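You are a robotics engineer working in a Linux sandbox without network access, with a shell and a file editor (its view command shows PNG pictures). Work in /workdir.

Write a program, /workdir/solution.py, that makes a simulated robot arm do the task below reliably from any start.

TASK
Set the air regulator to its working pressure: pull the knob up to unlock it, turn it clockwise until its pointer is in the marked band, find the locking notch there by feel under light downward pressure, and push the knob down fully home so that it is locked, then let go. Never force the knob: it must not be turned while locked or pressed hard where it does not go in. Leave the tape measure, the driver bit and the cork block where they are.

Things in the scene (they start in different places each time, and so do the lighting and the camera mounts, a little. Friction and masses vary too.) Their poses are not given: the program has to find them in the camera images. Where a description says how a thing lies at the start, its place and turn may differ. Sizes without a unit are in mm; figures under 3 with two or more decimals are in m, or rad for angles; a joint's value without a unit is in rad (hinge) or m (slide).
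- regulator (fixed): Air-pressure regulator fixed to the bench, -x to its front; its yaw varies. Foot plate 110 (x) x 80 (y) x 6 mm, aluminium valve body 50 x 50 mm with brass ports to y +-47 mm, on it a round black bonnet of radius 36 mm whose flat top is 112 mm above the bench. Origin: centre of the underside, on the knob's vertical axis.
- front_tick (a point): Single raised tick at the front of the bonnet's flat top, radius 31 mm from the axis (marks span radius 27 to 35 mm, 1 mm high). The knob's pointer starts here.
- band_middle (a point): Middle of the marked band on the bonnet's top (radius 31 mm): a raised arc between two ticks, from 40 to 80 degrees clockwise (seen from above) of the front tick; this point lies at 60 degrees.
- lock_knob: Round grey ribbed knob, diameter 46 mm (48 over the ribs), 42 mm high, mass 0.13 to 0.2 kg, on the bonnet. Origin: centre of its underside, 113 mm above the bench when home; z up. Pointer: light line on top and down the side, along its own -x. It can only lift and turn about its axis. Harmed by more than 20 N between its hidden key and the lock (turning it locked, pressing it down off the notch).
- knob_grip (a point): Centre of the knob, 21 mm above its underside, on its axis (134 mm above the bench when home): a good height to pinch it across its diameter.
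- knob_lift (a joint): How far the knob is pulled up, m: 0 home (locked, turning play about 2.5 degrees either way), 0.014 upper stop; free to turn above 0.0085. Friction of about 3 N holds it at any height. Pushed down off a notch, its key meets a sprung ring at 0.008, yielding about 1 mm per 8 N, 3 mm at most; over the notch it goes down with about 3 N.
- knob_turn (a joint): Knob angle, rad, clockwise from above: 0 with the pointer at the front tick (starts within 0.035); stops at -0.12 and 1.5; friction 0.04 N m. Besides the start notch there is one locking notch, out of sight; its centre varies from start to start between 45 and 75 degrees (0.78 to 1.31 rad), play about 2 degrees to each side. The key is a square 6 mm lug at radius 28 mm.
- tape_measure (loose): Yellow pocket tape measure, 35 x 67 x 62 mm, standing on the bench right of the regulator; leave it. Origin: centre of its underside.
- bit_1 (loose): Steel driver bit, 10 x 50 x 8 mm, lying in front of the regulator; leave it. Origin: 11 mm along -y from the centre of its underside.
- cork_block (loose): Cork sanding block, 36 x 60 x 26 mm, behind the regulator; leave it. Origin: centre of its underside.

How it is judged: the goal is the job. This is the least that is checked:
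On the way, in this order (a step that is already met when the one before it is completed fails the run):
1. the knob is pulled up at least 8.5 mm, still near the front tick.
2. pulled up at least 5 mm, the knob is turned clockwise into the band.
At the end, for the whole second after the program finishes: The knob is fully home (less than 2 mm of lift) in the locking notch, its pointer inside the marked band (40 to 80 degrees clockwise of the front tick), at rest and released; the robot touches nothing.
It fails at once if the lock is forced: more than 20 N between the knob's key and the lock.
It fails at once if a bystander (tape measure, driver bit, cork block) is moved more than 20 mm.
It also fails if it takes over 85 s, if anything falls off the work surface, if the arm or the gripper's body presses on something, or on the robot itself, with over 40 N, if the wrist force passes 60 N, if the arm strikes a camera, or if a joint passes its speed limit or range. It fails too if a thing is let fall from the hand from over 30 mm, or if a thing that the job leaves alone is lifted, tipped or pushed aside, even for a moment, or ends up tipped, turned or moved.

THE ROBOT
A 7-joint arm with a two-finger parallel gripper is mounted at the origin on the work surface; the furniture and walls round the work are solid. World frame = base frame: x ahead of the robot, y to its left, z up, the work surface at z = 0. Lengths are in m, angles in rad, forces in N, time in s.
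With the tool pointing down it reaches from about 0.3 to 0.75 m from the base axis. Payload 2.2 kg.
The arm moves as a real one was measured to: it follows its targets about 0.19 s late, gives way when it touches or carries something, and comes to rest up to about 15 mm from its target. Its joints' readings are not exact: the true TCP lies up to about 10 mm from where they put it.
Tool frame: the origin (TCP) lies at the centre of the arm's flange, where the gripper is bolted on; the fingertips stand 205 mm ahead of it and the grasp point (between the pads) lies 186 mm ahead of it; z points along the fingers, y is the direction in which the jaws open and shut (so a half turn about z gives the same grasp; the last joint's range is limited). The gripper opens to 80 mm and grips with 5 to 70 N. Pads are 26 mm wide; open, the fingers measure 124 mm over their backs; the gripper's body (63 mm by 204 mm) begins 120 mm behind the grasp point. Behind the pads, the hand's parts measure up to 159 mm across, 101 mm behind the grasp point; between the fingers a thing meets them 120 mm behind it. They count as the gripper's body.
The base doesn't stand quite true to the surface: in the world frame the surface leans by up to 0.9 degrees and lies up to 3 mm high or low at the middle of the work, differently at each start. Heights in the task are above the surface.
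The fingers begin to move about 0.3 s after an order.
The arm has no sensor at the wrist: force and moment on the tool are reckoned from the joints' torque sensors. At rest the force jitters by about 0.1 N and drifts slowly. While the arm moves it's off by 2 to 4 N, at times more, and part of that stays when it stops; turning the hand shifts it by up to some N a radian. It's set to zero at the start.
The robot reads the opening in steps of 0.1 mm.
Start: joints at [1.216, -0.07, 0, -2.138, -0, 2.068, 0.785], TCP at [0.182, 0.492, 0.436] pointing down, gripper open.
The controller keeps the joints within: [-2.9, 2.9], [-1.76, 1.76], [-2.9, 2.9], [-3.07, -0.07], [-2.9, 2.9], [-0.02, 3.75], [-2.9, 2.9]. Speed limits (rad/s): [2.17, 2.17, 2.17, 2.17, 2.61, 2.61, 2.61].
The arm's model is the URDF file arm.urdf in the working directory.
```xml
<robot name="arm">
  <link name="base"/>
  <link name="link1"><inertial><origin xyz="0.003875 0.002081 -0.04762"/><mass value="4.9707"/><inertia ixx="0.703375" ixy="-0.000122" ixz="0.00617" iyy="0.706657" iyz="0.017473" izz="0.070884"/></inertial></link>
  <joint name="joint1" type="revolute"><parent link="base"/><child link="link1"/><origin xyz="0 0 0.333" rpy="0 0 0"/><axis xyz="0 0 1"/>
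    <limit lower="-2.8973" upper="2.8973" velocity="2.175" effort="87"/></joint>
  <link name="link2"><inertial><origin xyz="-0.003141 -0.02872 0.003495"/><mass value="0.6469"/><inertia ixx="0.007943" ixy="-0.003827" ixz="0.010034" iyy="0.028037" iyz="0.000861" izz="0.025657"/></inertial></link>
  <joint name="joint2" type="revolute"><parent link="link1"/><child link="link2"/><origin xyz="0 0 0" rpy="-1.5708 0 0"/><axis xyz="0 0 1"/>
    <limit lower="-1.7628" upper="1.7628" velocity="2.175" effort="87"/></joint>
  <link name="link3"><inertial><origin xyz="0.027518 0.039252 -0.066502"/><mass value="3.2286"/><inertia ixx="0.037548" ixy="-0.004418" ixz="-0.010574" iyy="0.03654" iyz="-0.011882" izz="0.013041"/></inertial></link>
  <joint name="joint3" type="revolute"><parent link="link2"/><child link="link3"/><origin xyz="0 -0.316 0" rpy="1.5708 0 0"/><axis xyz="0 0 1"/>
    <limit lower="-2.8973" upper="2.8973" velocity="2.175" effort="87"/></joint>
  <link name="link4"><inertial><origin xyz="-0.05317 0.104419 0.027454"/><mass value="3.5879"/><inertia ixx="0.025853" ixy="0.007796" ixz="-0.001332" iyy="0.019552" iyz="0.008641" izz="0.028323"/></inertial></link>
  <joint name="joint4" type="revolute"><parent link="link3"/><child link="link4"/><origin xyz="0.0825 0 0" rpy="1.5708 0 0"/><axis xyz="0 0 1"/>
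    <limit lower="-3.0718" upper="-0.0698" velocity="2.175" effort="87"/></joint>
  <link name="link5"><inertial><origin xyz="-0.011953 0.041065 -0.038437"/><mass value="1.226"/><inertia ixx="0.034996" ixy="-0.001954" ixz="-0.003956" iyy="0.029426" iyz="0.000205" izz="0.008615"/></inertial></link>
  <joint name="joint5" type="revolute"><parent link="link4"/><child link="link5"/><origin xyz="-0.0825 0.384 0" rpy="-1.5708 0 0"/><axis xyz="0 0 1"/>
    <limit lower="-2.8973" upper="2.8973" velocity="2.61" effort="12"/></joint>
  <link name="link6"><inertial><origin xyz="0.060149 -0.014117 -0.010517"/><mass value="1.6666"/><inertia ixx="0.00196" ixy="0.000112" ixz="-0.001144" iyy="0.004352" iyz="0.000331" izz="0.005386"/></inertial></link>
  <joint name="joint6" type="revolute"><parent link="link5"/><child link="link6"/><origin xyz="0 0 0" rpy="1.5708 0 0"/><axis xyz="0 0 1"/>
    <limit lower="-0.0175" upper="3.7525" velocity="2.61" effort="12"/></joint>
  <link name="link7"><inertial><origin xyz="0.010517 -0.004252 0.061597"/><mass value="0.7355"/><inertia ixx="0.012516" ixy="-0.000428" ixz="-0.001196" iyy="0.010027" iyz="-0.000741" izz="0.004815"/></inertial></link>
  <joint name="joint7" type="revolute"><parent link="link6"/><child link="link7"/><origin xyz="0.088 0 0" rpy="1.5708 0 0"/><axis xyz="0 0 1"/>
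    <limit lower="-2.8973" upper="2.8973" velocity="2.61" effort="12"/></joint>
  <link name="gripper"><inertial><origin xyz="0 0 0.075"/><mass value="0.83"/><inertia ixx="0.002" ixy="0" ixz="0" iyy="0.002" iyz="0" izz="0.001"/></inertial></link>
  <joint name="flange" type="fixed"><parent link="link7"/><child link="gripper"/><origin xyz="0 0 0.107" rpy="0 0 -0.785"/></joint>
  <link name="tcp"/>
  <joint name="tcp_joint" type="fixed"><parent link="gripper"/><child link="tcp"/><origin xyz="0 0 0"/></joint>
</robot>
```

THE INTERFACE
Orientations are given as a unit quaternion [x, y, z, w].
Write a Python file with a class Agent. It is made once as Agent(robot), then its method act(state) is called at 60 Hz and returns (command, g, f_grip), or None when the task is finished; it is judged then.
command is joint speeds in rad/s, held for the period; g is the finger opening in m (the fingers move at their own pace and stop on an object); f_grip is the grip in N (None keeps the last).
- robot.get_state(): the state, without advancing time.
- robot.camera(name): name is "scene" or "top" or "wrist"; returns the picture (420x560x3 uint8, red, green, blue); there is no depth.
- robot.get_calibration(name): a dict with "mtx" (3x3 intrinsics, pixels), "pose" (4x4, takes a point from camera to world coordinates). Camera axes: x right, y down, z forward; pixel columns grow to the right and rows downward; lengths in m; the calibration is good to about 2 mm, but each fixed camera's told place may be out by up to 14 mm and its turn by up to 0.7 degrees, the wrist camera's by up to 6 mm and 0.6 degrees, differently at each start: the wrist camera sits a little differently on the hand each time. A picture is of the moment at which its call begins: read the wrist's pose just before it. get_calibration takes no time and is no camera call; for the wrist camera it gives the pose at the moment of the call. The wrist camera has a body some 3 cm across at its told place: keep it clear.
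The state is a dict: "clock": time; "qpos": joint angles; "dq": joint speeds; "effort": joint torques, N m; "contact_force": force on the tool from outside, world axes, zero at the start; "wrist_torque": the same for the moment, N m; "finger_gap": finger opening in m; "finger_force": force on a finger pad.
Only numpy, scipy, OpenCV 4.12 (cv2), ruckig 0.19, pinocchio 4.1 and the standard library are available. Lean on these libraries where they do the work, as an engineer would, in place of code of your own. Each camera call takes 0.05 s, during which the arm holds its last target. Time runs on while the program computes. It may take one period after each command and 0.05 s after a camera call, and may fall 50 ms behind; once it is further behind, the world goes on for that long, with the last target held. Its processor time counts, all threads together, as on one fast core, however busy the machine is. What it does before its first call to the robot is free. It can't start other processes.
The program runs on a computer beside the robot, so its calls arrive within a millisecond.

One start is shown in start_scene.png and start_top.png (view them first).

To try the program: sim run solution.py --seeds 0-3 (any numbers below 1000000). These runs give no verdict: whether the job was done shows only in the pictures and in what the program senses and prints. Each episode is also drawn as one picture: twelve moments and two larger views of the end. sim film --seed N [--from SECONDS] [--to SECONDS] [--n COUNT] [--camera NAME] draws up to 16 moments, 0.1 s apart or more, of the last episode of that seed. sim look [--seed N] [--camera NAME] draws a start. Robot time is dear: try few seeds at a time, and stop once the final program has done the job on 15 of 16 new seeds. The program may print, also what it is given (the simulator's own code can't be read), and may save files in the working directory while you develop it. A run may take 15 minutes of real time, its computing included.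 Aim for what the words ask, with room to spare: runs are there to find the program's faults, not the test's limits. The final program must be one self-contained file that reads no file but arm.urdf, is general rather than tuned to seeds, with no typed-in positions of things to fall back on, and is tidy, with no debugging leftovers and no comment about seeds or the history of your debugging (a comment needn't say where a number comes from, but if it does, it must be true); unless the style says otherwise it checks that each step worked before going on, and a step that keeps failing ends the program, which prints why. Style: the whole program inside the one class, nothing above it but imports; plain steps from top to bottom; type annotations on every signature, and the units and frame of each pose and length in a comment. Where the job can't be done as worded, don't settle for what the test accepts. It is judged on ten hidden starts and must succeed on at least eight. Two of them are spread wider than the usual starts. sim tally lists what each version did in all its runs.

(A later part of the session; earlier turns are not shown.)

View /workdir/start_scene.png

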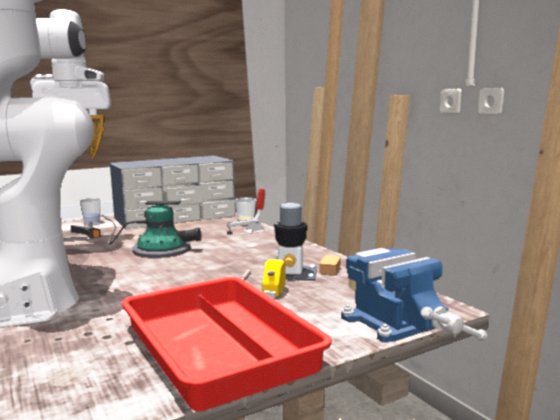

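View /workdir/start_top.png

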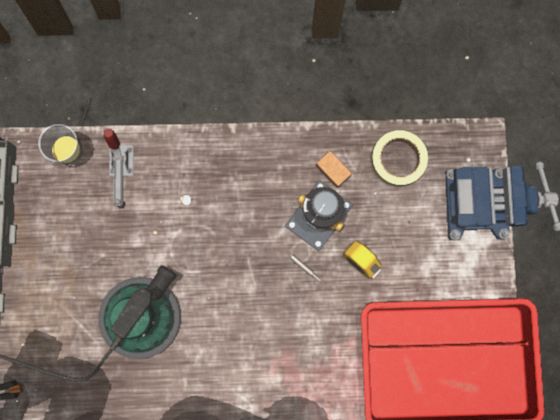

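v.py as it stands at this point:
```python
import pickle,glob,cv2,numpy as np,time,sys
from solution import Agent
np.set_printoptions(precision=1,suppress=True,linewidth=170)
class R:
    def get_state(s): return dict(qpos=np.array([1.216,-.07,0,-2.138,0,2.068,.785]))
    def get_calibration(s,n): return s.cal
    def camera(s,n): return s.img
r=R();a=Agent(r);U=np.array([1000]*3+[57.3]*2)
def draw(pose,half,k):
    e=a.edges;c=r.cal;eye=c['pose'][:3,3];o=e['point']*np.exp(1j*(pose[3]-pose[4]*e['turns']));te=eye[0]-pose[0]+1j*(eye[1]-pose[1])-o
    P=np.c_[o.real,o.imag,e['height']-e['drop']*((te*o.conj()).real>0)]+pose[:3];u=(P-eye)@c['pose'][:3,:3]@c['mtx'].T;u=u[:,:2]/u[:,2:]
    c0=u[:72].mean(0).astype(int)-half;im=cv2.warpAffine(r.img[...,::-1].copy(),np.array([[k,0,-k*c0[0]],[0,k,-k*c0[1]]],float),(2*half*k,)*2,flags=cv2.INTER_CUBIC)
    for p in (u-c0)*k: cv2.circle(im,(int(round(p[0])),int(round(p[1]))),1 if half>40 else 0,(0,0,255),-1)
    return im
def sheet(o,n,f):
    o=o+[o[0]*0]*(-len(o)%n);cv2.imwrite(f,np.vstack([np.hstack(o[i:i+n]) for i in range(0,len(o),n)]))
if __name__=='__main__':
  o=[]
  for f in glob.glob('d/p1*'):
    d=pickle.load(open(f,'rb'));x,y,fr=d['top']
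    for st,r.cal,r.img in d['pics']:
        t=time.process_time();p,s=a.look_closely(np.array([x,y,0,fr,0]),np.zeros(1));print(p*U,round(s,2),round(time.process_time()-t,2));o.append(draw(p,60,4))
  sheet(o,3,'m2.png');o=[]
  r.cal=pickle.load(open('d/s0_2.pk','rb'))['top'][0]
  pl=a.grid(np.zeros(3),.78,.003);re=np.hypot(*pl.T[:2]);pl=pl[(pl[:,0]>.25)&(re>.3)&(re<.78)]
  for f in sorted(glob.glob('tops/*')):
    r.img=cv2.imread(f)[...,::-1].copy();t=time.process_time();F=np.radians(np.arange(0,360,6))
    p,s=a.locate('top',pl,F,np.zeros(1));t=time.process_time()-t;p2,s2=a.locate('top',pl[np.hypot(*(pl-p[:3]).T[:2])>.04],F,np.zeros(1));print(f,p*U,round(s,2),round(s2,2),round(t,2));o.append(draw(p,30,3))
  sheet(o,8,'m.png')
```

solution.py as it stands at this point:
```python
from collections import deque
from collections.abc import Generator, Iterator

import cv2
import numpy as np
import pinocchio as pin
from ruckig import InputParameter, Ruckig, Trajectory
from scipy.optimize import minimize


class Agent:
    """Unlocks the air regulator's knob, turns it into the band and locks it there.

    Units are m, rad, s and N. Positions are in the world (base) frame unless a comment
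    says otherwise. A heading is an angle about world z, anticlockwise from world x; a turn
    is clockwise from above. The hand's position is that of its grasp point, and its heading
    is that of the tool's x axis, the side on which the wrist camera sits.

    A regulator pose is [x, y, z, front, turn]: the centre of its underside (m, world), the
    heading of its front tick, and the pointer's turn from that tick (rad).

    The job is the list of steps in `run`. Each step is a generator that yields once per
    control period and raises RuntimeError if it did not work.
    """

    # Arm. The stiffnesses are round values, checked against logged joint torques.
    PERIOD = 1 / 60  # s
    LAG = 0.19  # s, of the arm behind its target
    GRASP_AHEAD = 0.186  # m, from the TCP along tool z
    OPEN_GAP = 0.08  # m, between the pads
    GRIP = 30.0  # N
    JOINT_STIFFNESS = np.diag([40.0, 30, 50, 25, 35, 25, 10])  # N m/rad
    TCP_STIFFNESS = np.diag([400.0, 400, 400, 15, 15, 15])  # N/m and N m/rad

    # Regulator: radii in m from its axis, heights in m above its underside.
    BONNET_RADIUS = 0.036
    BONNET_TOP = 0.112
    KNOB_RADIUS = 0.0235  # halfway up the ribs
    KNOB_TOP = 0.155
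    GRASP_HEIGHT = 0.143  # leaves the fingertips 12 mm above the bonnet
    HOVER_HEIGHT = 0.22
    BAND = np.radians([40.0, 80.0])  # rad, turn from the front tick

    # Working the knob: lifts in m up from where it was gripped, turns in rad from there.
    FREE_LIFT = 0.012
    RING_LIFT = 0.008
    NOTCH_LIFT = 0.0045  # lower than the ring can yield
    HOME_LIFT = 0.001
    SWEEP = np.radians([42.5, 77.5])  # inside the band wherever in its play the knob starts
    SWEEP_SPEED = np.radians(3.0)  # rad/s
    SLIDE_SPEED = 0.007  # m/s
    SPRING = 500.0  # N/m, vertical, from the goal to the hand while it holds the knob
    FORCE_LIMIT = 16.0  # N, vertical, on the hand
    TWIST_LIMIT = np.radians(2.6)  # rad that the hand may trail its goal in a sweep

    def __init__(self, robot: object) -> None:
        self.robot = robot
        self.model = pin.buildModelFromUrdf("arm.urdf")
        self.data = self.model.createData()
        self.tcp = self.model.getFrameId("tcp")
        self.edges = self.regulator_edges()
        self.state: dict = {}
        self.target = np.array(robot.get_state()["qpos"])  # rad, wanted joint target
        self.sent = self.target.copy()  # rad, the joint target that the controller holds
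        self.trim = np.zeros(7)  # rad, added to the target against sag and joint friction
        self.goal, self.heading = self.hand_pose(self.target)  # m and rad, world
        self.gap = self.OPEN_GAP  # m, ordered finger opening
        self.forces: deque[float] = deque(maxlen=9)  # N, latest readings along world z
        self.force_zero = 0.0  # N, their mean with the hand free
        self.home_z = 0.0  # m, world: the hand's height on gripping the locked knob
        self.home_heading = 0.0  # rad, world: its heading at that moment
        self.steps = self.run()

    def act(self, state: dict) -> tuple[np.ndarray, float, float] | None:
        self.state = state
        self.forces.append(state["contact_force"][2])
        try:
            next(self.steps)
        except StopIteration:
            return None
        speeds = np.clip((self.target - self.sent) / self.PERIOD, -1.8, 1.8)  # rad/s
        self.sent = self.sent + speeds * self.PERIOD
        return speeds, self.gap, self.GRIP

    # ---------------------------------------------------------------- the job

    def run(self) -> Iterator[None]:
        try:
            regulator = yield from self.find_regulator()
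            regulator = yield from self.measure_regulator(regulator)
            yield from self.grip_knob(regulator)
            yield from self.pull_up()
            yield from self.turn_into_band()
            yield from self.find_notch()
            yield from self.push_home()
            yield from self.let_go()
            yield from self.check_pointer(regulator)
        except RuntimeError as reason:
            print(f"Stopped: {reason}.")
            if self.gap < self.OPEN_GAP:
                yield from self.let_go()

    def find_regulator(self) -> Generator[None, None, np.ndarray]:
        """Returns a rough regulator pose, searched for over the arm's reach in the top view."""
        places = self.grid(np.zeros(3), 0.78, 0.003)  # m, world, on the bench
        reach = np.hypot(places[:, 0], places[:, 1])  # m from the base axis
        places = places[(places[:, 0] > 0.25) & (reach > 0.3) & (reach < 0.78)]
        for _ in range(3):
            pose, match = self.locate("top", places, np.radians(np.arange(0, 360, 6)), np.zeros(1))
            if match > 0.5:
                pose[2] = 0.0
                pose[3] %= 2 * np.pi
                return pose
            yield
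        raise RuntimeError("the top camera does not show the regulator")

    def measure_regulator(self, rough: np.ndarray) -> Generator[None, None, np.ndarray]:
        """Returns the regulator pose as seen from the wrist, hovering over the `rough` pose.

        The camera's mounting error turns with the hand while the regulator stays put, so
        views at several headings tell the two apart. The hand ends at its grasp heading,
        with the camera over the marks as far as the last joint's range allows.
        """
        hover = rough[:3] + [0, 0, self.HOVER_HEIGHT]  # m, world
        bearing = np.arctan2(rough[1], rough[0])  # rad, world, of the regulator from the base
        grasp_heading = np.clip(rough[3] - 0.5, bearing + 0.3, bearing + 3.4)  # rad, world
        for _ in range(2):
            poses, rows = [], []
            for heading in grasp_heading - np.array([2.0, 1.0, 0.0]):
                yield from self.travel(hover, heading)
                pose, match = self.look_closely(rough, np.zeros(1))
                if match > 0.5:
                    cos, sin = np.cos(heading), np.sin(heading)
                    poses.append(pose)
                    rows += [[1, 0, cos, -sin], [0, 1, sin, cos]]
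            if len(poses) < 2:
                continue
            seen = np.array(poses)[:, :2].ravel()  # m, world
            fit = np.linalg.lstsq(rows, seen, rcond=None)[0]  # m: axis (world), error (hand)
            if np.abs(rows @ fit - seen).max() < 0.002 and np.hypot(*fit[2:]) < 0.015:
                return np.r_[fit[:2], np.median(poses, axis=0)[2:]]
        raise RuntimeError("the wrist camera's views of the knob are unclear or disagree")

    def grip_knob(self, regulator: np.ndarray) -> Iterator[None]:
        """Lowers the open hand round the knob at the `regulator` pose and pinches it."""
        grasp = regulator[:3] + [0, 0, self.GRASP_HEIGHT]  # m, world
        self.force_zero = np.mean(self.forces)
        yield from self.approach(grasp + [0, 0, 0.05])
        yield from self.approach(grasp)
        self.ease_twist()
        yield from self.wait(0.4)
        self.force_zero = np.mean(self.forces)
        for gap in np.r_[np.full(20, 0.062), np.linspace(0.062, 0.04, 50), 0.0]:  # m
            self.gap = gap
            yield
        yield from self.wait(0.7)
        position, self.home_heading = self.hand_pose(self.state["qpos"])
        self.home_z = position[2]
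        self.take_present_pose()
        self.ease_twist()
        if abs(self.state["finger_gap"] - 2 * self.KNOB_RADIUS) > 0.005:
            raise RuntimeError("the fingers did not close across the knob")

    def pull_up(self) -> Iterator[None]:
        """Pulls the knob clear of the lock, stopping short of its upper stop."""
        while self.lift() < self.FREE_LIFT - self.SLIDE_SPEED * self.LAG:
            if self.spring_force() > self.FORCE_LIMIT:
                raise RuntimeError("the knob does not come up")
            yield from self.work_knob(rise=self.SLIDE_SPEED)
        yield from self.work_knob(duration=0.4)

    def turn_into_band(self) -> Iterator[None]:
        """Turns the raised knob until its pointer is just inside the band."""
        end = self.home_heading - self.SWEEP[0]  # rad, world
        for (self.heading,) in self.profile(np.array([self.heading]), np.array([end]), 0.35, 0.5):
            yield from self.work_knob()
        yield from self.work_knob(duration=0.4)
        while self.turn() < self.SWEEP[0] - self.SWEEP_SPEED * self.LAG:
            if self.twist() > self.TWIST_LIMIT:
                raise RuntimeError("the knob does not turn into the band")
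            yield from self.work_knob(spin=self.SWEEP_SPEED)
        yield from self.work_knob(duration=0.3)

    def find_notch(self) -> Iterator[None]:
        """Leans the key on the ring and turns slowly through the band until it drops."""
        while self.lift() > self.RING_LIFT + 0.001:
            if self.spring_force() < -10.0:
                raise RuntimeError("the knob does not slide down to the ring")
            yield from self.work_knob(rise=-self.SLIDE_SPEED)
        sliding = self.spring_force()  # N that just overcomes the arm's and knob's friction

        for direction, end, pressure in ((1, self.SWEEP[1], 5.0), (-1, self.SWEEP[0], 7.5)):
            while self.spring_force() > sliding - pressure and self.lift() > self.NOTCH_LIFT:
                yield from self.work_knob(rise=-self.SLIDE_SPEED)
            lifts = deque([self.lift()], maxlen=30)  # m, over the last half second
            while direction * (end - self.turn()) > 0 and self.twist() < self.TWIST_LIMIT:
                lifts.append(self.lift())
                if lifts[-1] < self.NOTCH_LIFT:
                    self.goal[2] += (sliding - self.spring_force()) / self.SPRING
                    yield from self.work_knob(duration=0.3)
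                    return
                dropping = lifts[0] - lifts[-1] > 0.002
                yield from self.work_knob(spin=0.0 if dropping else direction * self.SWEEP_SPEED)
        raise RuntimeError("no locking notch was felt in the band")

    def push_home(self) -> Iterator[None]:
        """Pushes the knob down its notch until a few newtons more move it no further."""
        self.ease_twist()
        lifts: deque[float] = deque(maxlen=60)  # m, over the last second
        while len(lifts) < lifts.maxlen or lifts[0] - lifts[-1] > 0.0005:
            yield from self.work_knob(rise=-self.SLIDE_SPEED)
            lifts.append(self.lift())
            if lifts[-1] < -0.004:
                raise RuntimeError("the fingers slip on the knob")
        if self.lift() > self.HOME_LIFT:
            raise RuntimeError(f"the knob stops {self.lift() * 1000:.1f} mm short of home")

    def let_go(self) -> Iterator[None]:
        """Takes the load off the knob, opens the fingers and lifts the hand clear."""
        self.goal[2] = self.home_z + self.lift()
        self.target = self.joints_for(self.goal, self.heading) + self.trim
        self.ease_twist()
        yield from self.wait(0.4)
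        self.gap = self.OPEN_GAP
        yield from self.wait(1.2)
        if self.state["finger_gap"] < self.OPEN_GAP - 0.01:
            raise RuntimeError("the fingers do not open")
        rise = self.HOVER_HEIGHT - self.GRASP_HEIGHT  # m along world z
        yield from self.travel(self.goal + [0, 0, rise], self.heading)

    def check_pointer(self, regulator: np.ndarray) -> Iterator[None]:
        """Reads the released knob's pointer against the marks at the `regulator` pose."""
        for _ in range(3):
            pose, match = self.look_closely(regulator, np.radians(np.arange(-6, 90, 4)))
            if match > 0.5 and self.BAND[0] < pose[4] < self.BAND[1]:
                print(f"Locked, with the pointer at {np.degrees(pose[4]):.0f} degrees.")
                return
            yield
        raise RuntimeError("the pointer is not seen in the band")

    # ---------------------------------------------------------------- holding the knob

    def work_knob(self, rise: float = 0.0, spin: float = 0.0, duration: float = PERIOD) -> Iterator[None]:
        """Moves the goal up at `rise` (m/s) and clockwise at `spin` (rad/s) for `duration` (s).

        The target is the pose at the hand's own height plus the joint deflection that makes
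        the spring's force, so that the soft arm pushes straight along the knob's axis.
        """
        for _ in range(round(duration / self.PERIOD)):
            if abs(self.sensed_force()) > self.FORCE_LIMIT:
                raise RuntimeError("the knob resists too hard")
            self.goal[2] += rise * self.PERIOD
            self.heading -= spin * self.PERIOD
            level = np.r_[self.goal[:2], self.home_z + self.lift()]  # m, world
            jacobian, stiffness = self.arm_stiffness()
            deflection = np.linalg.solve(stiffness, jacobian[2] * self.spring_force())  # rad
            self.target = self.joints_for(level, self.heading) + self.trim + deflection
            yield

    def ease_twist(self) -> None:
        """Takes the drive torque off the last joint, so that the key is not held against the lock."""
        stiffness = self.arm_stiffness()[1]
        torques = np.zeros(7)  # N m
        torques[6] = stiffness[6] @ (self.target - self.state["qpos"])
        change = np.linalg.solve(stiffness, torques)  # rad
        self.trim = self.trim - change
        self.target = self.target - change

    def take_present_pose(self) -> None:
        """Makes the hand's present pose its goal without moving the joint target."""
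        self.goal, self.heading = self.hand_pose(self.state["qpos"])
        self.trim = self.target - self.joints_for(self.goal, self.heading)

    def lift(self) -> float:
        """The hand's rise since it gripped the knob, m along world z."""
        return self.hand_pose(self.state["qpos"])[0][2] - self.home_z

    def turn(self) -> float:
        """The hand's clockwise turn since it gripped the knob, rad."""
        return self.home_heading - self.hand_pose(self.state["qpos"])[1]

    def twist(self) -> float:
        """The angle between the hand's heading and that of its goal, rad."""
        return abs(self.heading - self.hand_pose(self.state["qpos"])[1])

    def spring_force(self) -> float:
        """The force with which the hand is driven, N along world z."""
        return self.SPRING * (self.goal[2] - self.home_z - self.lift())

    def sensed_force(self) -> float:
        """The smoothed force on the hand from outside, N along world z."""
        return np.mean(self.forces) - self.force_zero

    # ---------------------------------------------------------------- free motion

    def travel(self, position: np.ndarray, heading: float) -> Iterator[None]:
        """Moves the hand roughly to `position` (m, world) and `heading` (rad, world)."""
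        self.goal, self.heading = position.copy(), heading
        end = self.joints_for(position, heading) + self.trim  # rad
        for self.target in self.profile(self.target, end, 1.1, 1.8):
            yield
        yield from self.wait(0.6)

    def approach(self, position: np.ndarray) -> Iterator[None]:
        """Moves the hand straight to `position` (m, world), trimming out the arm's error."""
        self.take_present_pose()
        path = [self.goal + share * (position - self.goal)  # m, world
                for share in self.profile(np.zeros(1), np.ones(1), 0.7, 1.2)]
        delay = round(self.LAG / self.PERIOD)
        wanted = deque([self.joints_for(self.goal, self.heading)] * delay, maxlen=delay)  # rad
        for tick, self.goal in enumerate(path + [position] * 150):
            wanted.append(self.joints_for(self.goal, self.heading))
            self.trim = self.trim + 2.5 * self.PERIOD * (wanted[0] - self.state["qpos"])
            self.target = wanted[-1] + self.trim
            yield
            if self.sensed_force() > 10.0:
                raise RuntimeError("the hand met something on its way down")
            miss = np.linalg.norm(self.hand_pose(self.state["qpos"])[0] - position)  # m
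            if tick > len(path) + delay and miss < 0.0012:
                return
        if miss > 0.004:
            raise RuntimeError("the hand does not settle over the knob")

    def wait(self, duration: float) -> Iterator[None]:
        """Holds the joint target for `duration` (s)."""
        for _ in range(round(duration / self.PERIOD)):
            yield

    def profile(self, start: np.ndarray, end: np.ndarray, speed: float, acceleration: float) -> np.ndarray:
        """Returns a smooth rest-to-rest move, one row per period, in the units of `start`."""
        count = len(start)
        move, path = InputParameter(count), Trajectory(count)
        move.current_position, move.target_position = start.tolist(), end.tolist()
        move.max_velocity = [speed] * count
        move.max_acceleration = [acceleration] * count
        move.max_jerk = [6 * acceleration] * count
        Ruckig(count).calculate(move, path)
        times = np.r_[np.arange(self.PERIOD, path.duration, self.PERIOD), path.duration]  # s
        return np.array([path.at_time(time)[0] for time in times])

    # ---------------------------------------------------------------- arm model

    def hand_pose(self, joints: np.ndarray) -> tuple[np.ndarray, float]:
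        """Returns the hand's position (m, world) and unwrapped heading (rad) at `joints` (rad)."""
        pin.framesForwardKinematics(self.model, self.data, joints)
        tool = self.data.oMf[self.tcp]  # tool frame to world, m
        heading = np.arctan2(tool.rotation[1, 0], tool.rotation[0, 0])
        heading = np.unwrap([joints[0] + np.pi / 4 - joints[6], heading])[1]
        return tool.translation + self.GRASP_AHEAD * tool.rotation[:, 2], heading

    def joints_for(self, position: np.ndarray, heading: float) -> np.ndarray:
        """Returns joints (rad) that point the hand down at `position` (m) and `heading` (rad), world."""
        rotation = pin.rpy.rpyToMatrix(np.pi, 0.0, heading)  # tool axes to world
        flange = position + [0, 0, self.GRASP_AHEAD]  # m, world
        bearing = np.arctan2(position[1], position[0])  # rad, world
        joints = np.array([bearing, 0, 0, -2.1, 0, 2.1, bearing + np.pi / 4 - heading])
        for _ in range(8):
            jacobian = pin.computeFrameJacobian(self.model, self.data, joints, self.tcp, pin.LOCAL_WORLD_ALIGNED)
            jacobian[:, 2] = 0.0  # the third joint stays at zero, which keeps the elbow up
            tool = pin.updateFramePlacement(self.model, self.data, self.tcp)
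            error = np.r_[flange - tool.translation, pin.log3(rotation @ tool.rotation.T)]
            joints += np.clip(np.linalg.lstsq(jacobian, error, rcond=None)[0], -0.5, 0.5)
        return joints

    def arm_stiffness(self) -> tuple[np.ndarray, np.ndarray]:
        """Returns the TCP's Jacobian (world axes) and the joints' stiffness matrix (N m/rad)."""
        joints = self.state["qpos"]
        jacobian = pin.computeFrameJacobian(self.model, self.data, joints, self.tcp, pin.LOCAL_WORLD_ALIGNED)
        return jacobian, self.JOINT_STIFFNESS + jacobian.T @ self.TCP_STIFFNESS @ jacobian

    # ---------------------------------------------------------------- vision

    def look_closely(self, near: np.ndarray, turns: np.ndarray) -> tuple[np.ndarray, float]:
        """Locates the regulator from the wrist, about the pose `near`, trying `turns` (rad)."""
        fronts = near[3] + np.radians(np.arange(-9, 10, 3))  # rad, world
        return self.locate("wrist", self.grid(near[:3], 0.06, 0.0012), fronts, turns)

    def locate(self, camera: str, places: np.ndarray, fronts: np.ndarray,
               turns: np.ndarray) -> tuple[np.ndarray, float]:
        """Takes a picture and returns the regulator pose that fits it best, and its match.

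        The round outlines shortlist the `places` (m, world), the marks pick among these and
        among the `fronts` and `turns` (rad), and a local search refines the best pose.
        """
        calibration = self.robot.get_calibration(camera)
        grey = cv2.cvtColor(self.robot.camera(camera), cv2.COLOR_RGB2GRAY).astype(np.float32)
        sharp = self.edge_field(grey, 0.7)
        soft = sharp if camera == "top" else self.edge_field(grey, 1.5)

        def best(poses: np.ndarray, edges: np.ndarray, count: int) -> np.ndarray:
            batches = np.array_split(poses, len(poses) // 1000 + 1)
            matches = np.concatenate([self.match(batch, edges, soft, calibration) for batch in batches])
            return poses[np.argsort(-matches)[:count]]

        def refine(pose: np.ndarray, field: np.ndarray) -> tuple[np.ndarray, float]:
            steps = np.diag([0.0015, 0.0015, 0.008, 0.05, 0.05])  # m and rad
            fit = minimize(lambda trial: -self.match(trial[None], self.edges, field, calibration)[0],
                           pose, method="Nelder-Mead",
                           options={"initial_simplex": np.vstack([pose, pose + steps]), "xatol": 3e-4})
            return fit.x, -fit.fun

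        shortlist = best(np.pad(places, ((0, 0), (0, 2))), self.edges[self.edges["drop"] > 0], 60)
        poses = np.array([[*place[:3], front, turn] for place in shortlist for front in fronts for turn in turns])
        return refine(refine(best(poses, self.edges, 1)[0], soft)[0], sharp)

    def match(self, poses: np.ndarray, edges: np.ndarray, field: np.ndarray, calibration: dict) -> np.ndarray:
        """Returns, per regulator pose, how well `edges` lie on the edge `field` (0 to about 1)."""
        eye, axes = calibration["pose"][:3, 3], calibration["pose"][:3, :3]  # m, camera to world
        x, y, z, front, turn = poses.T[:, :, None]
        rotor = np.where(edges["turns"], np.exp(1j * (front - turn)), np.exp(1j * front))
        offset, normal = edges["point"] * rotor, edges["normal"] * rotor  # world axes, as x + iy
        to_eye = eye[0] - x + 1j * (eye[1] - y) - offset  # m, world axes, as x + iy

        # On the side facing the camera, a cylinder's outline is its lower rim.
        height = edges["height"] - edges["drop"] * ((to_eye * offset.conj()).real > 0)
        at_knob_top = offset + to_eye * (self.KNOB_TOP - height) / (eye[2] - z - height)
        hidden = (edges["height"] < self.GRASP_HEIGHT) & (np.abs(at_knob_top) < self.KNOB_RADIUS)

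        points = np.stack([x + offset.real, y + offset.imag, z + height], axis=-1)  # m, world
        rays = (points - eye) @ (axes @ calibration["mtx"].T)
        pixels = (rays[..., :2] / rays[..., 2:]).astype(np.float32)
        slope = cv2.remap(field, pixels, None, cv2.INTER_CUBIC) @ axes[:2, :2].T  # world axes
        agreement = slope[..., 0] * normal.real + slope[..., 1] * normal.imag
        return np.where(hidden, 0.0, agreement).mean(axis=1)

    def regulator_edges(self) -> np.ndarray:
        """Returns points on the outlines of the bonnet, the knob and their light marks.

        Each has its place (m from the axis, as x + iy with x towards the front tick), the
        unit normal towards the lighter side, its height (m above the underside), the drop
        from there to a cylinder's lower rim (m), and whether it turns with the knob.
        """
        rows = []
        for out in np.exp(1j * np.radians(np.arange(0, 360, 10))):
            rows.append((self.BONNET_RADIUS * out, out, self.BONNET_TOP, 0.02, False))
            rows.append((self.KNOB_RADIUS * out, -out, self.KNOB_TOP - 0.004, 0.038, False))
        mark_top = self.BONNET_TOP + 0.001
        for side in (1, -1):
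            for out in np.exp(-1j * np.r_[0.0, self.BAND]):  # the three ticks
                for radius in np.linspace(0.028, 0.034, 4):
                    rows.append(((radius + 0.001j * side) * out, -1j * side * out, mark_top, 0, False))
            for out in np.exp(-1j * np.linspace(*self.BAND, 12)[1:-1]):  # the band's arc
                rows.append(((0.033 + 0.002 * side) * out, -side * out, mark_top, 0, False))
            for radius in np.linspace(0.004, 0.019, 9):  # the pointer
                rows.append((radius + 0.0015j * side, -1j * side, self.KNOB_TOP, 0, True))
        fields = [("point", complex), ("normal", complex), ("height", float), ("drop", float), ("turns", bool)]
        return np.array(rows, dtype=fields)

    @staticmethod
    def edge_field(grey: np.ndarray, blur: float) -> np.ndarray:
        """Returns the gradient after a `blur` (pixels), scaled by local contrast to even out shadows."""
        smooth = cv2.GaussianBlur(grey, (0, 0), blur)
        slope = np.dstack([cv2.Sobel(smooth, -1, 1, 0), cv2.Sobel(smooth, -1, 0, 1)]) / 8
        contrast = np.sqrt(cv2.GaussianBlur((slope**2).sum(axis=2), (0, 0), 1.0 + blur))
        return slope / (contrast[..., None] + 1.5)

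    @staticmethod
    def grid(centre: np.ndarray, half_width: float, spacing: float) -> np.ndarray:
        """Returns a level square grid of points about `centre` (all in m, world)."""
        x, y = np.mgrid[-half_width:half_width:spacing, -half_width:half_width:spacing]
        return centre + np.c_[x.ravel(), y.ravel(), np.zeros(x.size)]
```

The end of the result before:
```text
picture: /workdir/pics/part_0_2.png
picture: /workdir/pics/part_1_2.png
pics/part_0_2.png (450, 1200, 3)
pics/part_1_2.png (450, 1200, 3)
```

```bash
cd /workdir; python -c "
import cv2,numpy as np
o=[]
for k in (0,1):
    i=cv2.imread(f'pics/part_{k}_2.png')
    o.append(np.hstack([cv2.resize(i[180:370,x+205:x+395],None,fx=4,fy=4,interpolation=cv2.INTER_CUBIC) for x in (0,600)]))
    for x in (0,600): print(i[330:356,x+292:x+300].mean(1)[:,0].round().astype(int).tolist())
cv2.imwrite('m.png',np.vstack(o))"
```

View /workdir/m.png

```text
[115, 115, 115, 115, 115, 115, 115, 115, 115, 116, 106, 96, 73, 37, 36, 36, 37, 38, 51, 56, 45, 50, 46, 45, 44, 44]
[115, 115, 115, 115, 115, 115, 115, 115, 115, 115, 110, 99, 83, 43, 31, 30, 28, 28, 27, 27, 26, 26, 25, 24, 23, 22]
[61, 61, 61, 61, 61, 61, 61, 61, 61, 61, 58, 56, 49, 66, 69, 71, 74, 77, 80, 84, 87, 86, 81, 76, 70, 67]
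[115, 115, 115, 115, 115, 115, 115, 115, 115, 115, 111, 100, 86, 50, 44, 44, 45, 46, 46, 46, 44, 43, 42, 41, 41, 41]
```

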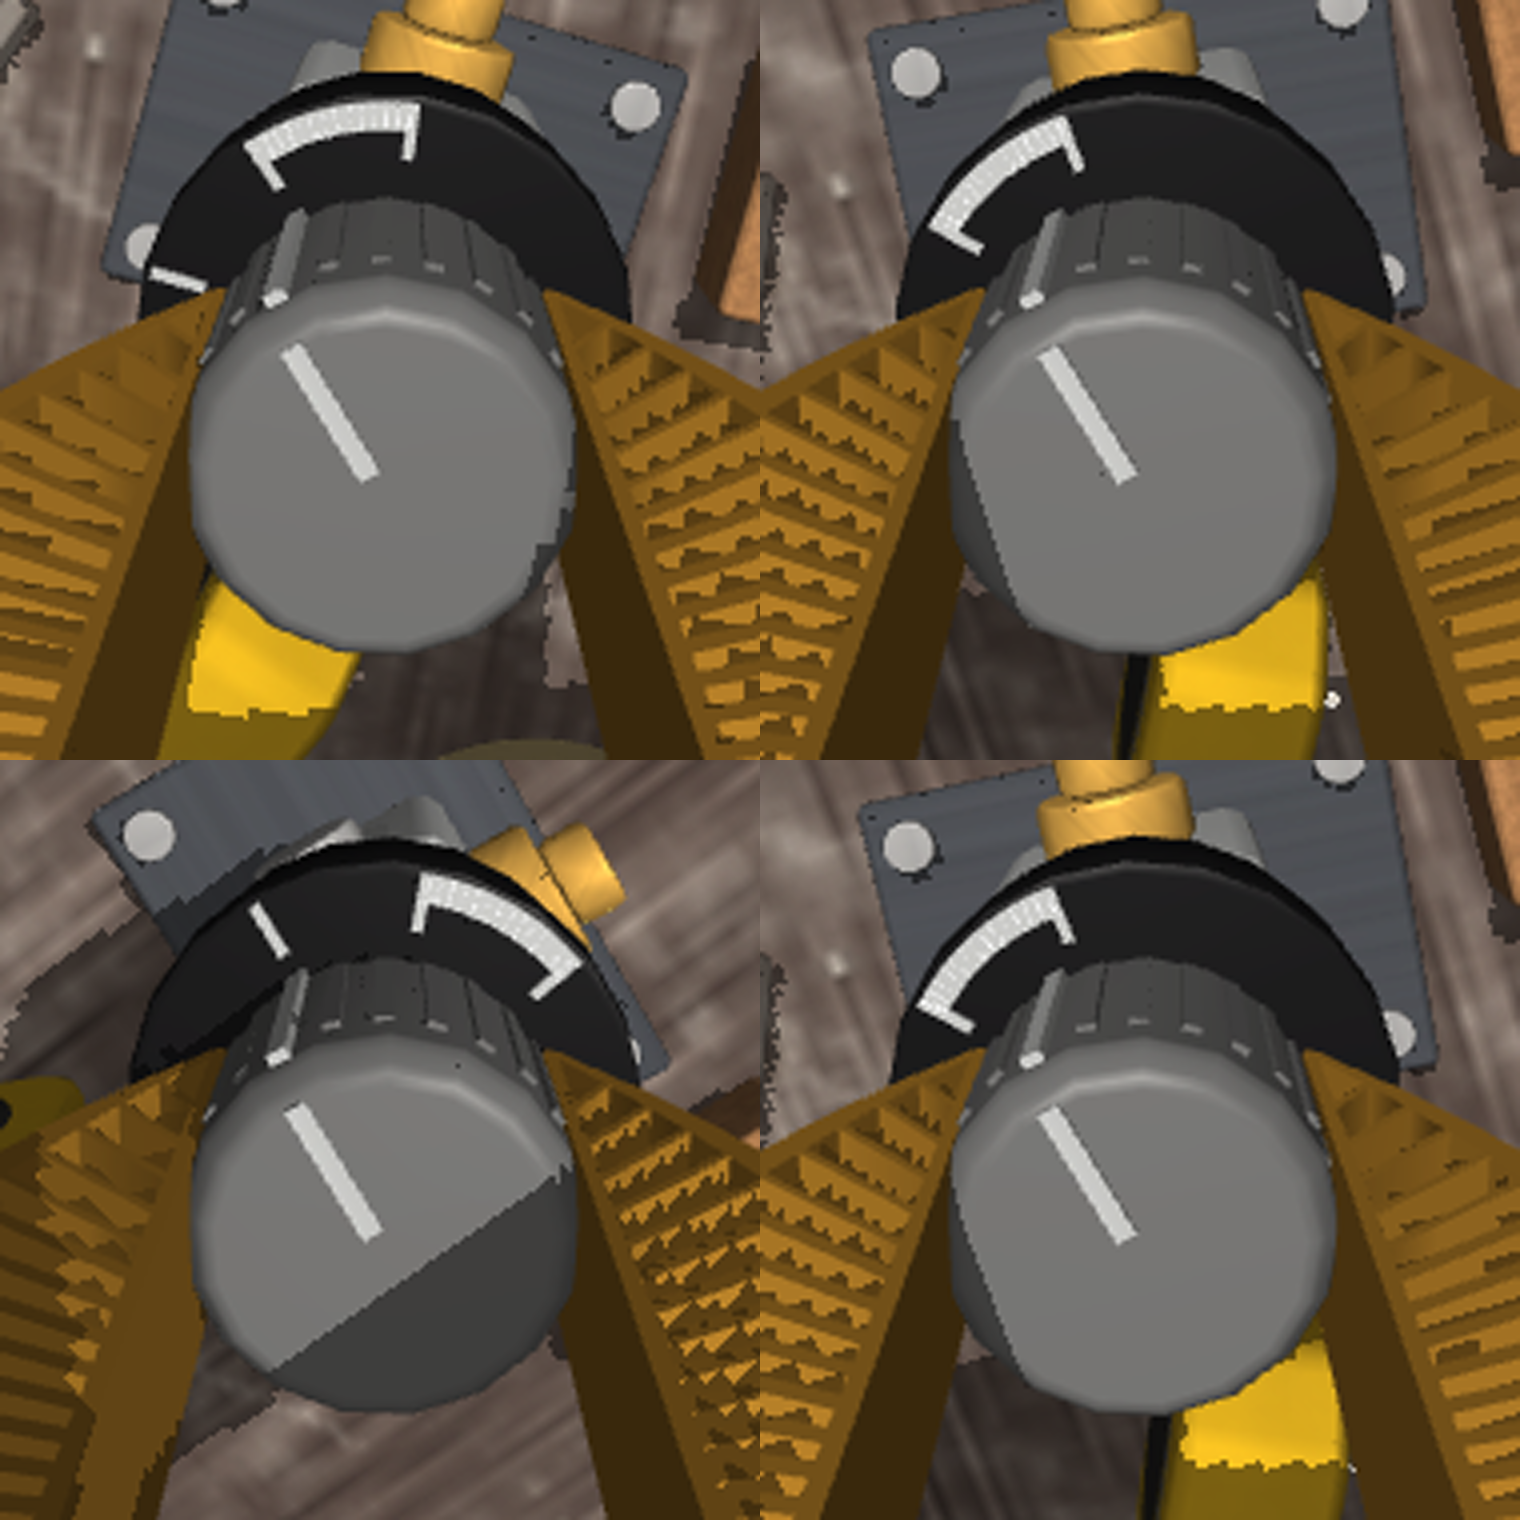

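```bash
cd /workdir; python - <<'E'
s=open('solution.py').read()
def rep(a,b):
    global s
    assert s.count(a)==1,a
    s=s.replace(a,b)
def between(a,b,new):
    global s
    i=s.index(a);j=s.index(b,i);s=s[:i]+new+s[j:]
rep('''        except StopIteration:
            return None
''','''        except StopIteration:
            return None
        except RuntimeError as reason:
            print(f"Stopped: {reason}.")
            return None
''')
between('    def run(','    def find_regulator','''    def run(self) -> Iterator[None]:
        regulator = yield from self.find_regulator()
        regulator = yield from self.measure_regulator(regulator)
        try:
            yield from self.grip_knob(regulator)
            yield from self.pull_up()
            yield from self.turn_into_band()
            yield from self.find_notch()
            yield from self.push_home()
        except RuntimeError:
            yield from self.let_go()
            raise
        yield from self.let_go()
        yield from self.check_pointer(regulator)

''')
between('    def turn_into_band','    def let_go','''    def turn_into_band(self) -> Iterator[None]:
        """Turns the raised knob until its pointer is just inside the band."""
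        yield from self.sweep(np.radians(6.0))
        if self.turn() < np.radians(5.5):
            raise RuntimeError("the raised knob is not free to turn")
        end = self.home_heading - self.SWEEP[0]  # rad, world
        for heading in self.profile(np.array([self.heading]), np.array([end]), 0.35, 0.5)[:, 0]:
            self.heading = heading
            yield from self.work_knob()
        yield from self.work_knob(duration=0.4)
        yield from self.sweep(self.SWEEP[0])
        if self.turn() < self.SWEEP[0]:
            raise RuntimeError("the knob does not turn into the band")

    def find_notch(self) -> Iterator[None]:
        """Leans the key on the ring and turns slowly through the band until it drops."""
        while self.lift() > self.RING_LIFT + 0.001:
            if self.spring_force() < -self.PUSH_LIMIT:
                raise RuntimeError("the knob does not slide down to the ring")
            yield from self.work_knob(rise=-self.SLIDE_SPEED)
        sliding = self.spring_force()  # N that just overcomes the arm's and knob's friction

        for end, pressure in ((self.SWEEP[1], 3.5), (self.SWEEP[0], 5.0)):  # rad, N
            while self.spring_force() > sliding - pressure:
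                if self.lift() < self.NOTCH_LIFT:
                    return
                yield from self.work_knob(rise=-self.SLIDE_SPEED)
            spin = np.copysign(self.SWEEP_SPEED, end - self.turn())  # rad/s
            dropped = yield from self.sweep(end)
            if dropped:
                # The key fell at the notch's edge: ease off and move on towards its middle.
                self.goal[2] += (sliding - self.spring_force()) / self.SPRING
                yield from self.work_knob(spin=spin, duration=0.3)
                yield from self.work_knob(duration=0.3)
                return
        raise RuntimeError("no locking notch was felt in the band")

    def push_home(self) -> Iterator[None]:
        """Pushes the knob down its notch to where a few newtons more move it no further."""
        self.ease_twist()
        lifts = deque([self.RING_LIFT], maxlen=60)  # m, over the last second
        while lifts[-1] > self.HOME_LIFT or lifts[0] - lifts[-1] > 0.0005:
            if self.spring_force() < -self.PUSH_LIMIT:
                raise RuntimeError(f"the knob stops {self.lift() * 1000:.1f} mm short of home")
            if self.lift() < -0.004:
                raise RuntimeError("the fingers slip on the knob")
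            yield from self.work_knob(rise=-self.SLIDE_SPEED)
            lifts.append(self.lift())

''')
rep('''    def ease_twist(''','''    def sweep(self, end: float) -> Generator[None, None, bool]:
        """Turns slowly to the turn `end` (rad) and returns whether the key dropped on the way.

        It stops early on a sudden drop, and also when the knob catches and falls behind.
        """
        direction = np.sign(end - self.turn())
        history: list[tuple[float, float]] = []  # per period: lift (m) and twist (rad)
        while direction * (end - self.turn()) > 0:
            history.append((self.lift(), self.twist()))
            lifts, twists = np.transpose(history[-30:])
            if lifts[0] - lifts[-1] > self.DROP:
                return True
            under_way = len(history) > 75
            if twists[-1] > self.TWIST_LIMIT or (under_way and twists[-1] - twists[0] > self.CATCH):
                break
            yield from self.work_knob(spin=direction * self.SWEEP_SPEED)
        return False

    def ease_twist(''')
rep('''NOTCH_LIFT = 0.0045  # lower than the ring can yield
''','''NOTCH_LIFT = 0.004  # lower than the ring can yield
    DROP = 0.0012  # within half a second; the ring gives way more slowly
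''')
rep('''    TWIST_LIMIT = np.radians(2.6)  # rad that the hand may trail its goal in a sweep
''','''    PULL_LIMIT = 20.0  # N, of the spring, which also has the arm's friction to overcome
    PUSH_LIMIT = 12.0  # N, of the spring
    TWIST_LIMIT = np.radians(2.3)  # rad that the hand may trail its goal in a sweep
    CATCH = np.radians(0.4)  # rad that it may fall further behind within half a second
''')
rep("if self.spring_force() > self.FORCE_LIMIT","if self.spring_force() > self.PULL_LIMIT")
rep('''        for self.target in self.profile(self.target, end, 1.1, 1.8):
''','''        for target in self.profile(self.target, end, 1.1, 1.8):
            self.target = target
''')
rep('''        for tick, self.goal in enumerate(path + [position] * 150):
''','''        for tick, goal in enumerate(path + [position] * 150):
            self.goal = goal
''')
# lean
between('    A regulator pose is','    The job is the list','''    A regulator pose is [x, y, z, front, turn, lean x, lean y]: where its axis is at the
    bonnet's top and the height of its underside (m, world), the heading of its front tick,
    the pointer's turn from that tick, and the axis's lean towards world x and y (rad).

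''')
rep("steps = np.diag([0.0015, 0.0015, 0.008, 0.05, 0.05])","steps = np.diag([0.0015, 0.0015, 0.008, 0.05, 0.05, 0.02, 0.02])")
rep("((0, 0), (0, 2))","((0, 0), (0, 4))")
rep("[[*place[:3], front, turn] for place","[[*place[:3], front, turn, 0, 0]\n                          for place")
rep("x, y, z, front, turn = poses","x, y, z, front, turn, lean_x, lean_y = poses")
rep('''        points = np.stack([x + offset.real''','''        offset = offset + (lean_x + 1j * lean_y) * (height - self.BONNET_TOP)
        points = np.stack([x + offset.real''')
open('solution.py','w').write(s)
E
sed -i 's/57.3,57.3\]/57.3,57.3,57.3,57.3]/' wrap.txt; sed -i 's/\[57.3\]\*2/[57.3]*4/' v.py
cat > shape.py <<'E'
from v import *
from scipy.optimize import minimize
V=[]
for f in glob.glob('d/r_*'):
    for n,c,i,p in pickle.load(open(f,'rb'))['pics'][1:]:
        V.append([c,a.edge_field(cv2.cvtColor(i,cv2.COLOR_RGB2GRAY).astype(np.float32),.7),np.r_[p[:5],0,0]])
def E(s):
    rb,db,rk,zk,zl,ra,wa,wp,zp=s/1000;rows=[]
    for out in np.exp(1j*np.radians(np.arange(0,360,10))):
        rows+= [(rb*out,out,.112,db,False),(rk*out,-out,zk,zk-zl,False)]
    for side in (1,-1):
        for out in np.exp(-1j*np.r_[0,a.BAND]):
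            for R in np.linspace(.028,.034,4): rows.append(((R+.001j*side)*out,-1j*side*out,.113,0,False))
        for out in np.exp(-1j*np.linspace(*a.BAND,12)[1:-1]): rows.append(((ra+wa*side)*out,-side*out,.113,0,False))
        for R in np.linspace(.004,.019,9): rows.append((R+1j*wp*side,-1j*side,zp,0,True))
    return np.array(rows,dtype=a.edges.dtype)
s=np.array([35.6,20,23.3,151,113,32.7,2,1.5,155.5]);st=np.diag([.001,.001,.005,.03,.03,.02,.02])
for it in range(5):
    e=E(s)
    for v in V:
        f=minimize(lambda p:-a.match(p[None],e,v[1],v[0])[0]+10*(p[5:]**2).sum(),v[2],method='Nelder-Mead',options=dict(initial_simplex=np.vstack([v[2],v[2]+st])));v[2]=f.x
        if it in(0,4): print(f.x*U,round(f.fun,2))
    f=minimize(lambda x:-np.mean([a.match(v[2][None],E(np.r_[35.6,x,155.5]),v[1],v[0])[0] for v in V]),s[1:-1],method='Nelder-Mead',options=dict(initial_simplex=np.vstack([s[1:-1],s[1:-1]+np.diag([3,.3,2,1,.3,.3,.3])])));s[1:-1]=f.x;print(s.round(2).tolist(),f.fun)
E
python shape.py
```

```text
[466.9   4.8  -1.  171.4  -0.6  -0.5   0.4] -0.94
[468.1   3.7   0.1 171.5  -1.4  -0.7   0.9] -0.9
[470.    3.9  -1.3 172.   -0.4  -1.6   0.8] -1.02
[468.    3.9   1.1 171.1  52.7  -0.5  -0.8] -0.89
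[ 532.3 -101.3    0.7  172.     3.5   -1.5    0. ] -0.77
[ 537.6 -104.3   -7.4  173.9   -3.7    0.4   -0. ] -1.0
[542.2 -99.7  -3.5 173.2  -3.4  -1.9   1. ] -1.01
[ 535.6 -102.8   -3.9  173.3   66.8   -0.1    1.6] -1.01
[35.6, 20.28, 23.12, 150.43, 113.94, 32.73, 2.14, 1.45, 155.5] -0.9648517677378377
[35.6, 19.27, 23.18, 149.63, 114.94, 32.71, 2.18, 1.45, 155.5] -0.9771244106210726
[35.6, 18.68, 23.21, 149.26, 115.3, 32.7, 2.17, 1.45, 155.5] -0.98049648656957
[35.6, 17.95, 23.26, 148.85, 115.75, 32.7, 2.18, 1.48, 155.5] -0.9824928439065792
[467.3   4.9   0.4 171.4   0.3  -0.7   0.3] -0.95
[468.2   3.8  -0.1 171.7  -3.5  -0.9   1.4] -0.96
[469.8   4.   -0.4 171.9   0.2  -1.    0.6] -1.05
[468.1   4.2   2.3 171.2  53.7  -0.7  -1.1] -0.88
[ 532.6 -101.2    1.4  172.1    5.6   -2.4   -0.4] -0.72
[ 537.7 -103.4   -4.   173.7   -1.1    0.2   -0.2] -1.1
[542.1 -99.6  -2.9 173.2  -1.6  -1.3   0.4] -1.09
[ 535.9 -102.5   -2.6  173.7   68.7   -0.4    0.9] -1.08
[35.6, 17.95, 23.26, 148.85, 115.75, 32.7, 2.18, 1.48, 155.5] -0.9835998530952966
```

```bash
cd /workdir; python - <<'E'
s=open('solution.py').read()
def rep(a,b):
    global s
    assert s.count(a)==1,a
    s=s.replace(a,b)
def between(a,b,new):
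    global s
    i=s.index(a);j=s.index(b,i);s=s[:i]+new+s[j:]
rep("BONNET_RADIUS = 0.036","BONNET_RADIUS = 0.0356  # mean of its faceted rim")
rep("KNOB_RADIUS = 0.0235  # halfway up the ribs","KNOB_RADIUS = 0.0232  # mean of its ribbed rim")
rep("self.BONNET_TOP, 0.02, False","self.BONNET_TOP, 0.018, False")
rep("self.KNOB_TOP - 0.004, 0.038","self.KNOB_TOP - 0.006, 0.034")
rep("0.033 + 0.002 * side","0.0327 + 0.0022 * side")
between("        def refine(","        shortlist =",'''        def cost(pose: np.ndarray, field: np.ndarray) -> float:
            off_bench = 100 * pose[2] ** 2 + 25 * pose[5:] @ pose[5:]  # for height and lean
            return off_bench - self.match(pose[None], self.edges, field, calibration)[0]

        def refine(pose: np.ndarray, field: np.ndarray) -> tuple[np.ndarray, float]:
            steps = np.diag([0.0015, 0.0015, 0.008, 0.05, 0.05, 0.02, 0.02])  # m and rad
            options = {"initial_simplex": np.vstack([pose, pose + steps]), "xatol": 3e-4}
            fit = minimize(cost, pose, args=(field,), method="Nelder-Mead", options=options)
            return fit.x, -fit.fun

''')
rep("        hover = rough[:3] + [0, 0, self.HOVER_HEIGHT]  # m, world\n","")
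rep("            poses, rows = [], []\n","            hover = np.r_[rough[:2], self.HOVER_HEIGHT]  # m, world\n            poses, rows = [], []\n")
rep("rough[3] - 0.5","rough[3] - 0.25");rep("[2.0, 1.0, 0.0]","[1.6, 0.8, 0.0]")
rep("                    poses.append(pose)\n","                    rough = pose\n                    poses.append(pose)\n")
rep("        for _ in range(2):\n","        for _ in range(3):\n")
s=s.replace("match > 0.5","match > self.GOOD_MATCH")
rep("  # rad, turn from the front tick\n","  # rad, turn from the front tick\n    GOOD_MATCH = 0.5  # least agreement of its outline with a picture, of about 1\n")
rep('''2 * self.KNOB_RADIUS) > 0.005''','''2 * self.KNOB_RADIUS) > 0.006''')
open('solution.py','w').write(s)
E
sed -i 's/\[x,y,0,fr,0\]/[x,y,0,fr,0,0,0]/' v.py; python v.py | awk '{print $(NF-2),$(NF-1),$NF}' | paste -s -d'|'
cat solution.py wrap.txt > dbg.py; sim run dbg.py --seeds 112,129,135,105 || true
```

```text
0.1] 0.94 0.14|0.8] 0.93 0.13|0.5] 1.03 0.12|0.6] 0.86 0.13|0.1] 1.1 0.13|0.2] 1.04 0.12|0.76 0.39 0.38|0.78 0.35 0.4|0.83 0.38 0.39|0.8 0.4 0.45|0.88 0.38 0.47|0.74 0.42 0.49|0.98 0.36 0.39|0.89 0.36 0.42|0.86 0.35 0.4|0.7 0.45 0.45|0.95 0.36 0.4|0.96 0.39 0.37|0.9 0.42 0.38|0.71 0.35 0.38|0.84 0.43 0.43|0.84 0.42 0.43|0.84 0.39 0.43|0.95 0.38 0.43|0.83 0.39 0.45|0.72 0.36 0.44|0.66 0.36 0.43|0.93 0.37 0.41|0.86 0.38 0.45|0.95 0.37 0.42|0.77 0.43 0.42|0.77 0.41 0.46|0.93 0.37 0.45|0.92 0.38 0.41|0.88 0.4 0.44|0.95 0.39 0.43|0.88 0.39 0.43|0.85 0.37 0.41|0.95 0.37 0.39|0.93 0.36 0.4|0.91 0.39 0.4|0.96 0.38 0.39|0.78 0.38 0.41|0.78 0.39 0.4|0.92 0.37 0.37|0.88 0.4 0.41
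seed 112: ran (39.83 s, 0.84 s of it while the program computed)
  peaks (forces smoothed over 0.04 s; joint_speed as a share of its limit): {'wrist_N': 8.04, 'joint_speed': 0.52}
  printed:
       top [547.0, 7.4, 0.3, 122.4, 3.3, -0.8, -0.6] 0.89
       wrist [549.7, -20.0, -2.2, 124.1, -4.6, -0.2, 0.7] 0.95
       wrist [551.9, -18.4, -0.7, 123.7, -1.5, -0.9, 0.6] 1.12
       wrist [552.5, -16.2, -2.2, 123.5, -1.0, -0.7, 0.6] 1.12
    14.6 pull_up lift 0.0 turn 0.0 spring 0.1 F 4.0 gap 43.3
    19.7 turn_into_band lift 12.5 turn 0.0 spring 10.4 F -5.8 gap 43.3
    25.8 find_notch lift 12.5 turn 42.5 spring 10.3 F -7.0 gap 43.3
    33.5 push_home lift 2.9 turn 49.0 spring -1.4 F 1.2 gap 43.3
    35.2 let_go lift -0.1 turn 49.0 spring 0.0 F 6.1 gap 43.3
       wrist [550.7, -18.7, -1.2, 123.7, 46.3, -0.4, 1.5] 1.03
    Locked, with the pointer at 46 degrees.
    log 5469
seed 129: ran (47.52 s, 0.85 s of it while the program computed)
  peaks (forces smoothed over 0.04 s; joint_speed as a share of its limit): {'wrist_N': 7.42, 'joint_speed': 0.42}
  printed:
       top [443.7, -39.3, 0.2, 223.5, 0.4, 0.2, 0.1] 0.95
       wrist [451.9, -50.1, -2.0, 224.4, -1.5, 0.0, 1.0] 0.93
       wrist [455.9, -50.2, -1.1, 224.0, -2.2, -0.7, 0.6] 1.01
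       wrist [458.9, -47.5, -1.5, 223.8, -0.9, -1.1, 0.1] 1.04
    15.1 pull_up lift 0.0 turn 0.0 spring 0.1 F 2.4 gap 43.3
    20.4 turn_into_band lift 12.5 turn 0.0 spring 10.8 F -5.1 gap 43.3
    26.4 find_notch lift 12.9 turn 42.5 spring 10.6 F -5.2 gap 43.3
    41.0 push_home lift 3.5 turn 68.6 spring -2.3 F 1.2 gap 43.3
    42.8 let_go lift -0.2 turn 68.6 spring 0.0 F 6.3 gap 43.3
       wrist [453.7, -50.6, -1.7, 223.8, 65.9, -0.6, 0.6] 0.97
    Locked, with the pointer at 66 degrees.
    log 4437
seed 135: ran (48.29 s, 0.88 s of it while the program computed)
  peaks (forces smoothed over 0.04 s; joint_speed as a share of its limit): {'wrist_N': 7.32, 'joint_speed': 0.42}
  printed:
       top [522.6, -3.4, -1.6, 222.9, 0.9, 0.1, 0.2] 0.99
       wrist [534.4, -7.3, -7.1, 224.0, -1.0, -0.3, 1.5] 1.02
       wrist [537.4, -7.6, -8.0, 224.3, -2.1, -0.8, 1.4] 1.01
       wrist [539.8, -5.5, -8.6, 224.1, 0.1, -0.7, 1.3] 1.08
    15.1 pull_up lift 0.0 turn 0.0 spring 0.1 F 2.4 gap 43.5
    20.2 turn_into_band lift 12.4 turn -0.0 spring 10.1 F -6.3 gap 43.5
    26.2 find_notch lift 12.7 turn 42.5 spring 9.9 F -4.5 gap 43.5
    41.9 push_home lift 3.0 turn 72.7 spring -2.1 F 1.5 gap 43.4
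    43.6 let_go lift -0.2 turn 72.7 spring 0.0 F 5.5 gap 43.4
       wrist [535.6, -7.7, -8.1, 224.3, 73.6, -0.5, 1.4] 1.04
    Locked, with the pointer at 74 degrees.
    log 5226
seed 105: ran (42.53 s, 0.77 s of it while the program computed)
  peaks (forces smoothed over 0.04 s; joint_speed as a share of its limit): {'wrist_N': 6.85, 'joint_speed': 0.42}
  printed:
       top [576.5, 140.1, -6.1, 195.5, 2.4, 0.0, -0.3] 0.75
       wrist [573.6, 113.6, 0.4, 198.7, -3.6, 0.0, 0.3] 0.9
       wrist [572.3, 117.3, 1.0, 198.0, -4.7, -0.6, 0.7] 0.94
       wrist [568.8, 119.2, 1.8, 197.8, -1.2, -1.1, 0.4] 1.0
    14.6 pull_up lift 0.0 turn 0.0 spring 0.1 F 0.6 gap 43.3
    19.6 turn_into_band lift 12.4 turn -0.0 spring 9.9 F -4.0 gap 43.3
    25.6 find_notch lift 12.4 turn 42.5 spring 9.8 F -3.6 gap 43.3
    36.2 push_home lift 2.9 turn 57.9 spring -1.6 F 2.6 gap 43.3
    37.9 let_go lift -0.3 turn 57.9 spring 0.0 F 6.1 gap 43.3
       wrist [571.8, 117.0, 2.8, 198.2, 57.5, -0.9, 1.0] 0.86
    Locked, with the pointer at 58 degrees.
    log 5764
seed 105 drawn, picture: /workdir/pics/film_12_105.png
seed 112 drawn, picture: /workdir/pics/film_12_112.png
seed 129 drawn, picture: /workdir/pics/film_12_129.png
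seed 135 drawn, picture: /workdir/pics/film_12_135.png
4 run
```

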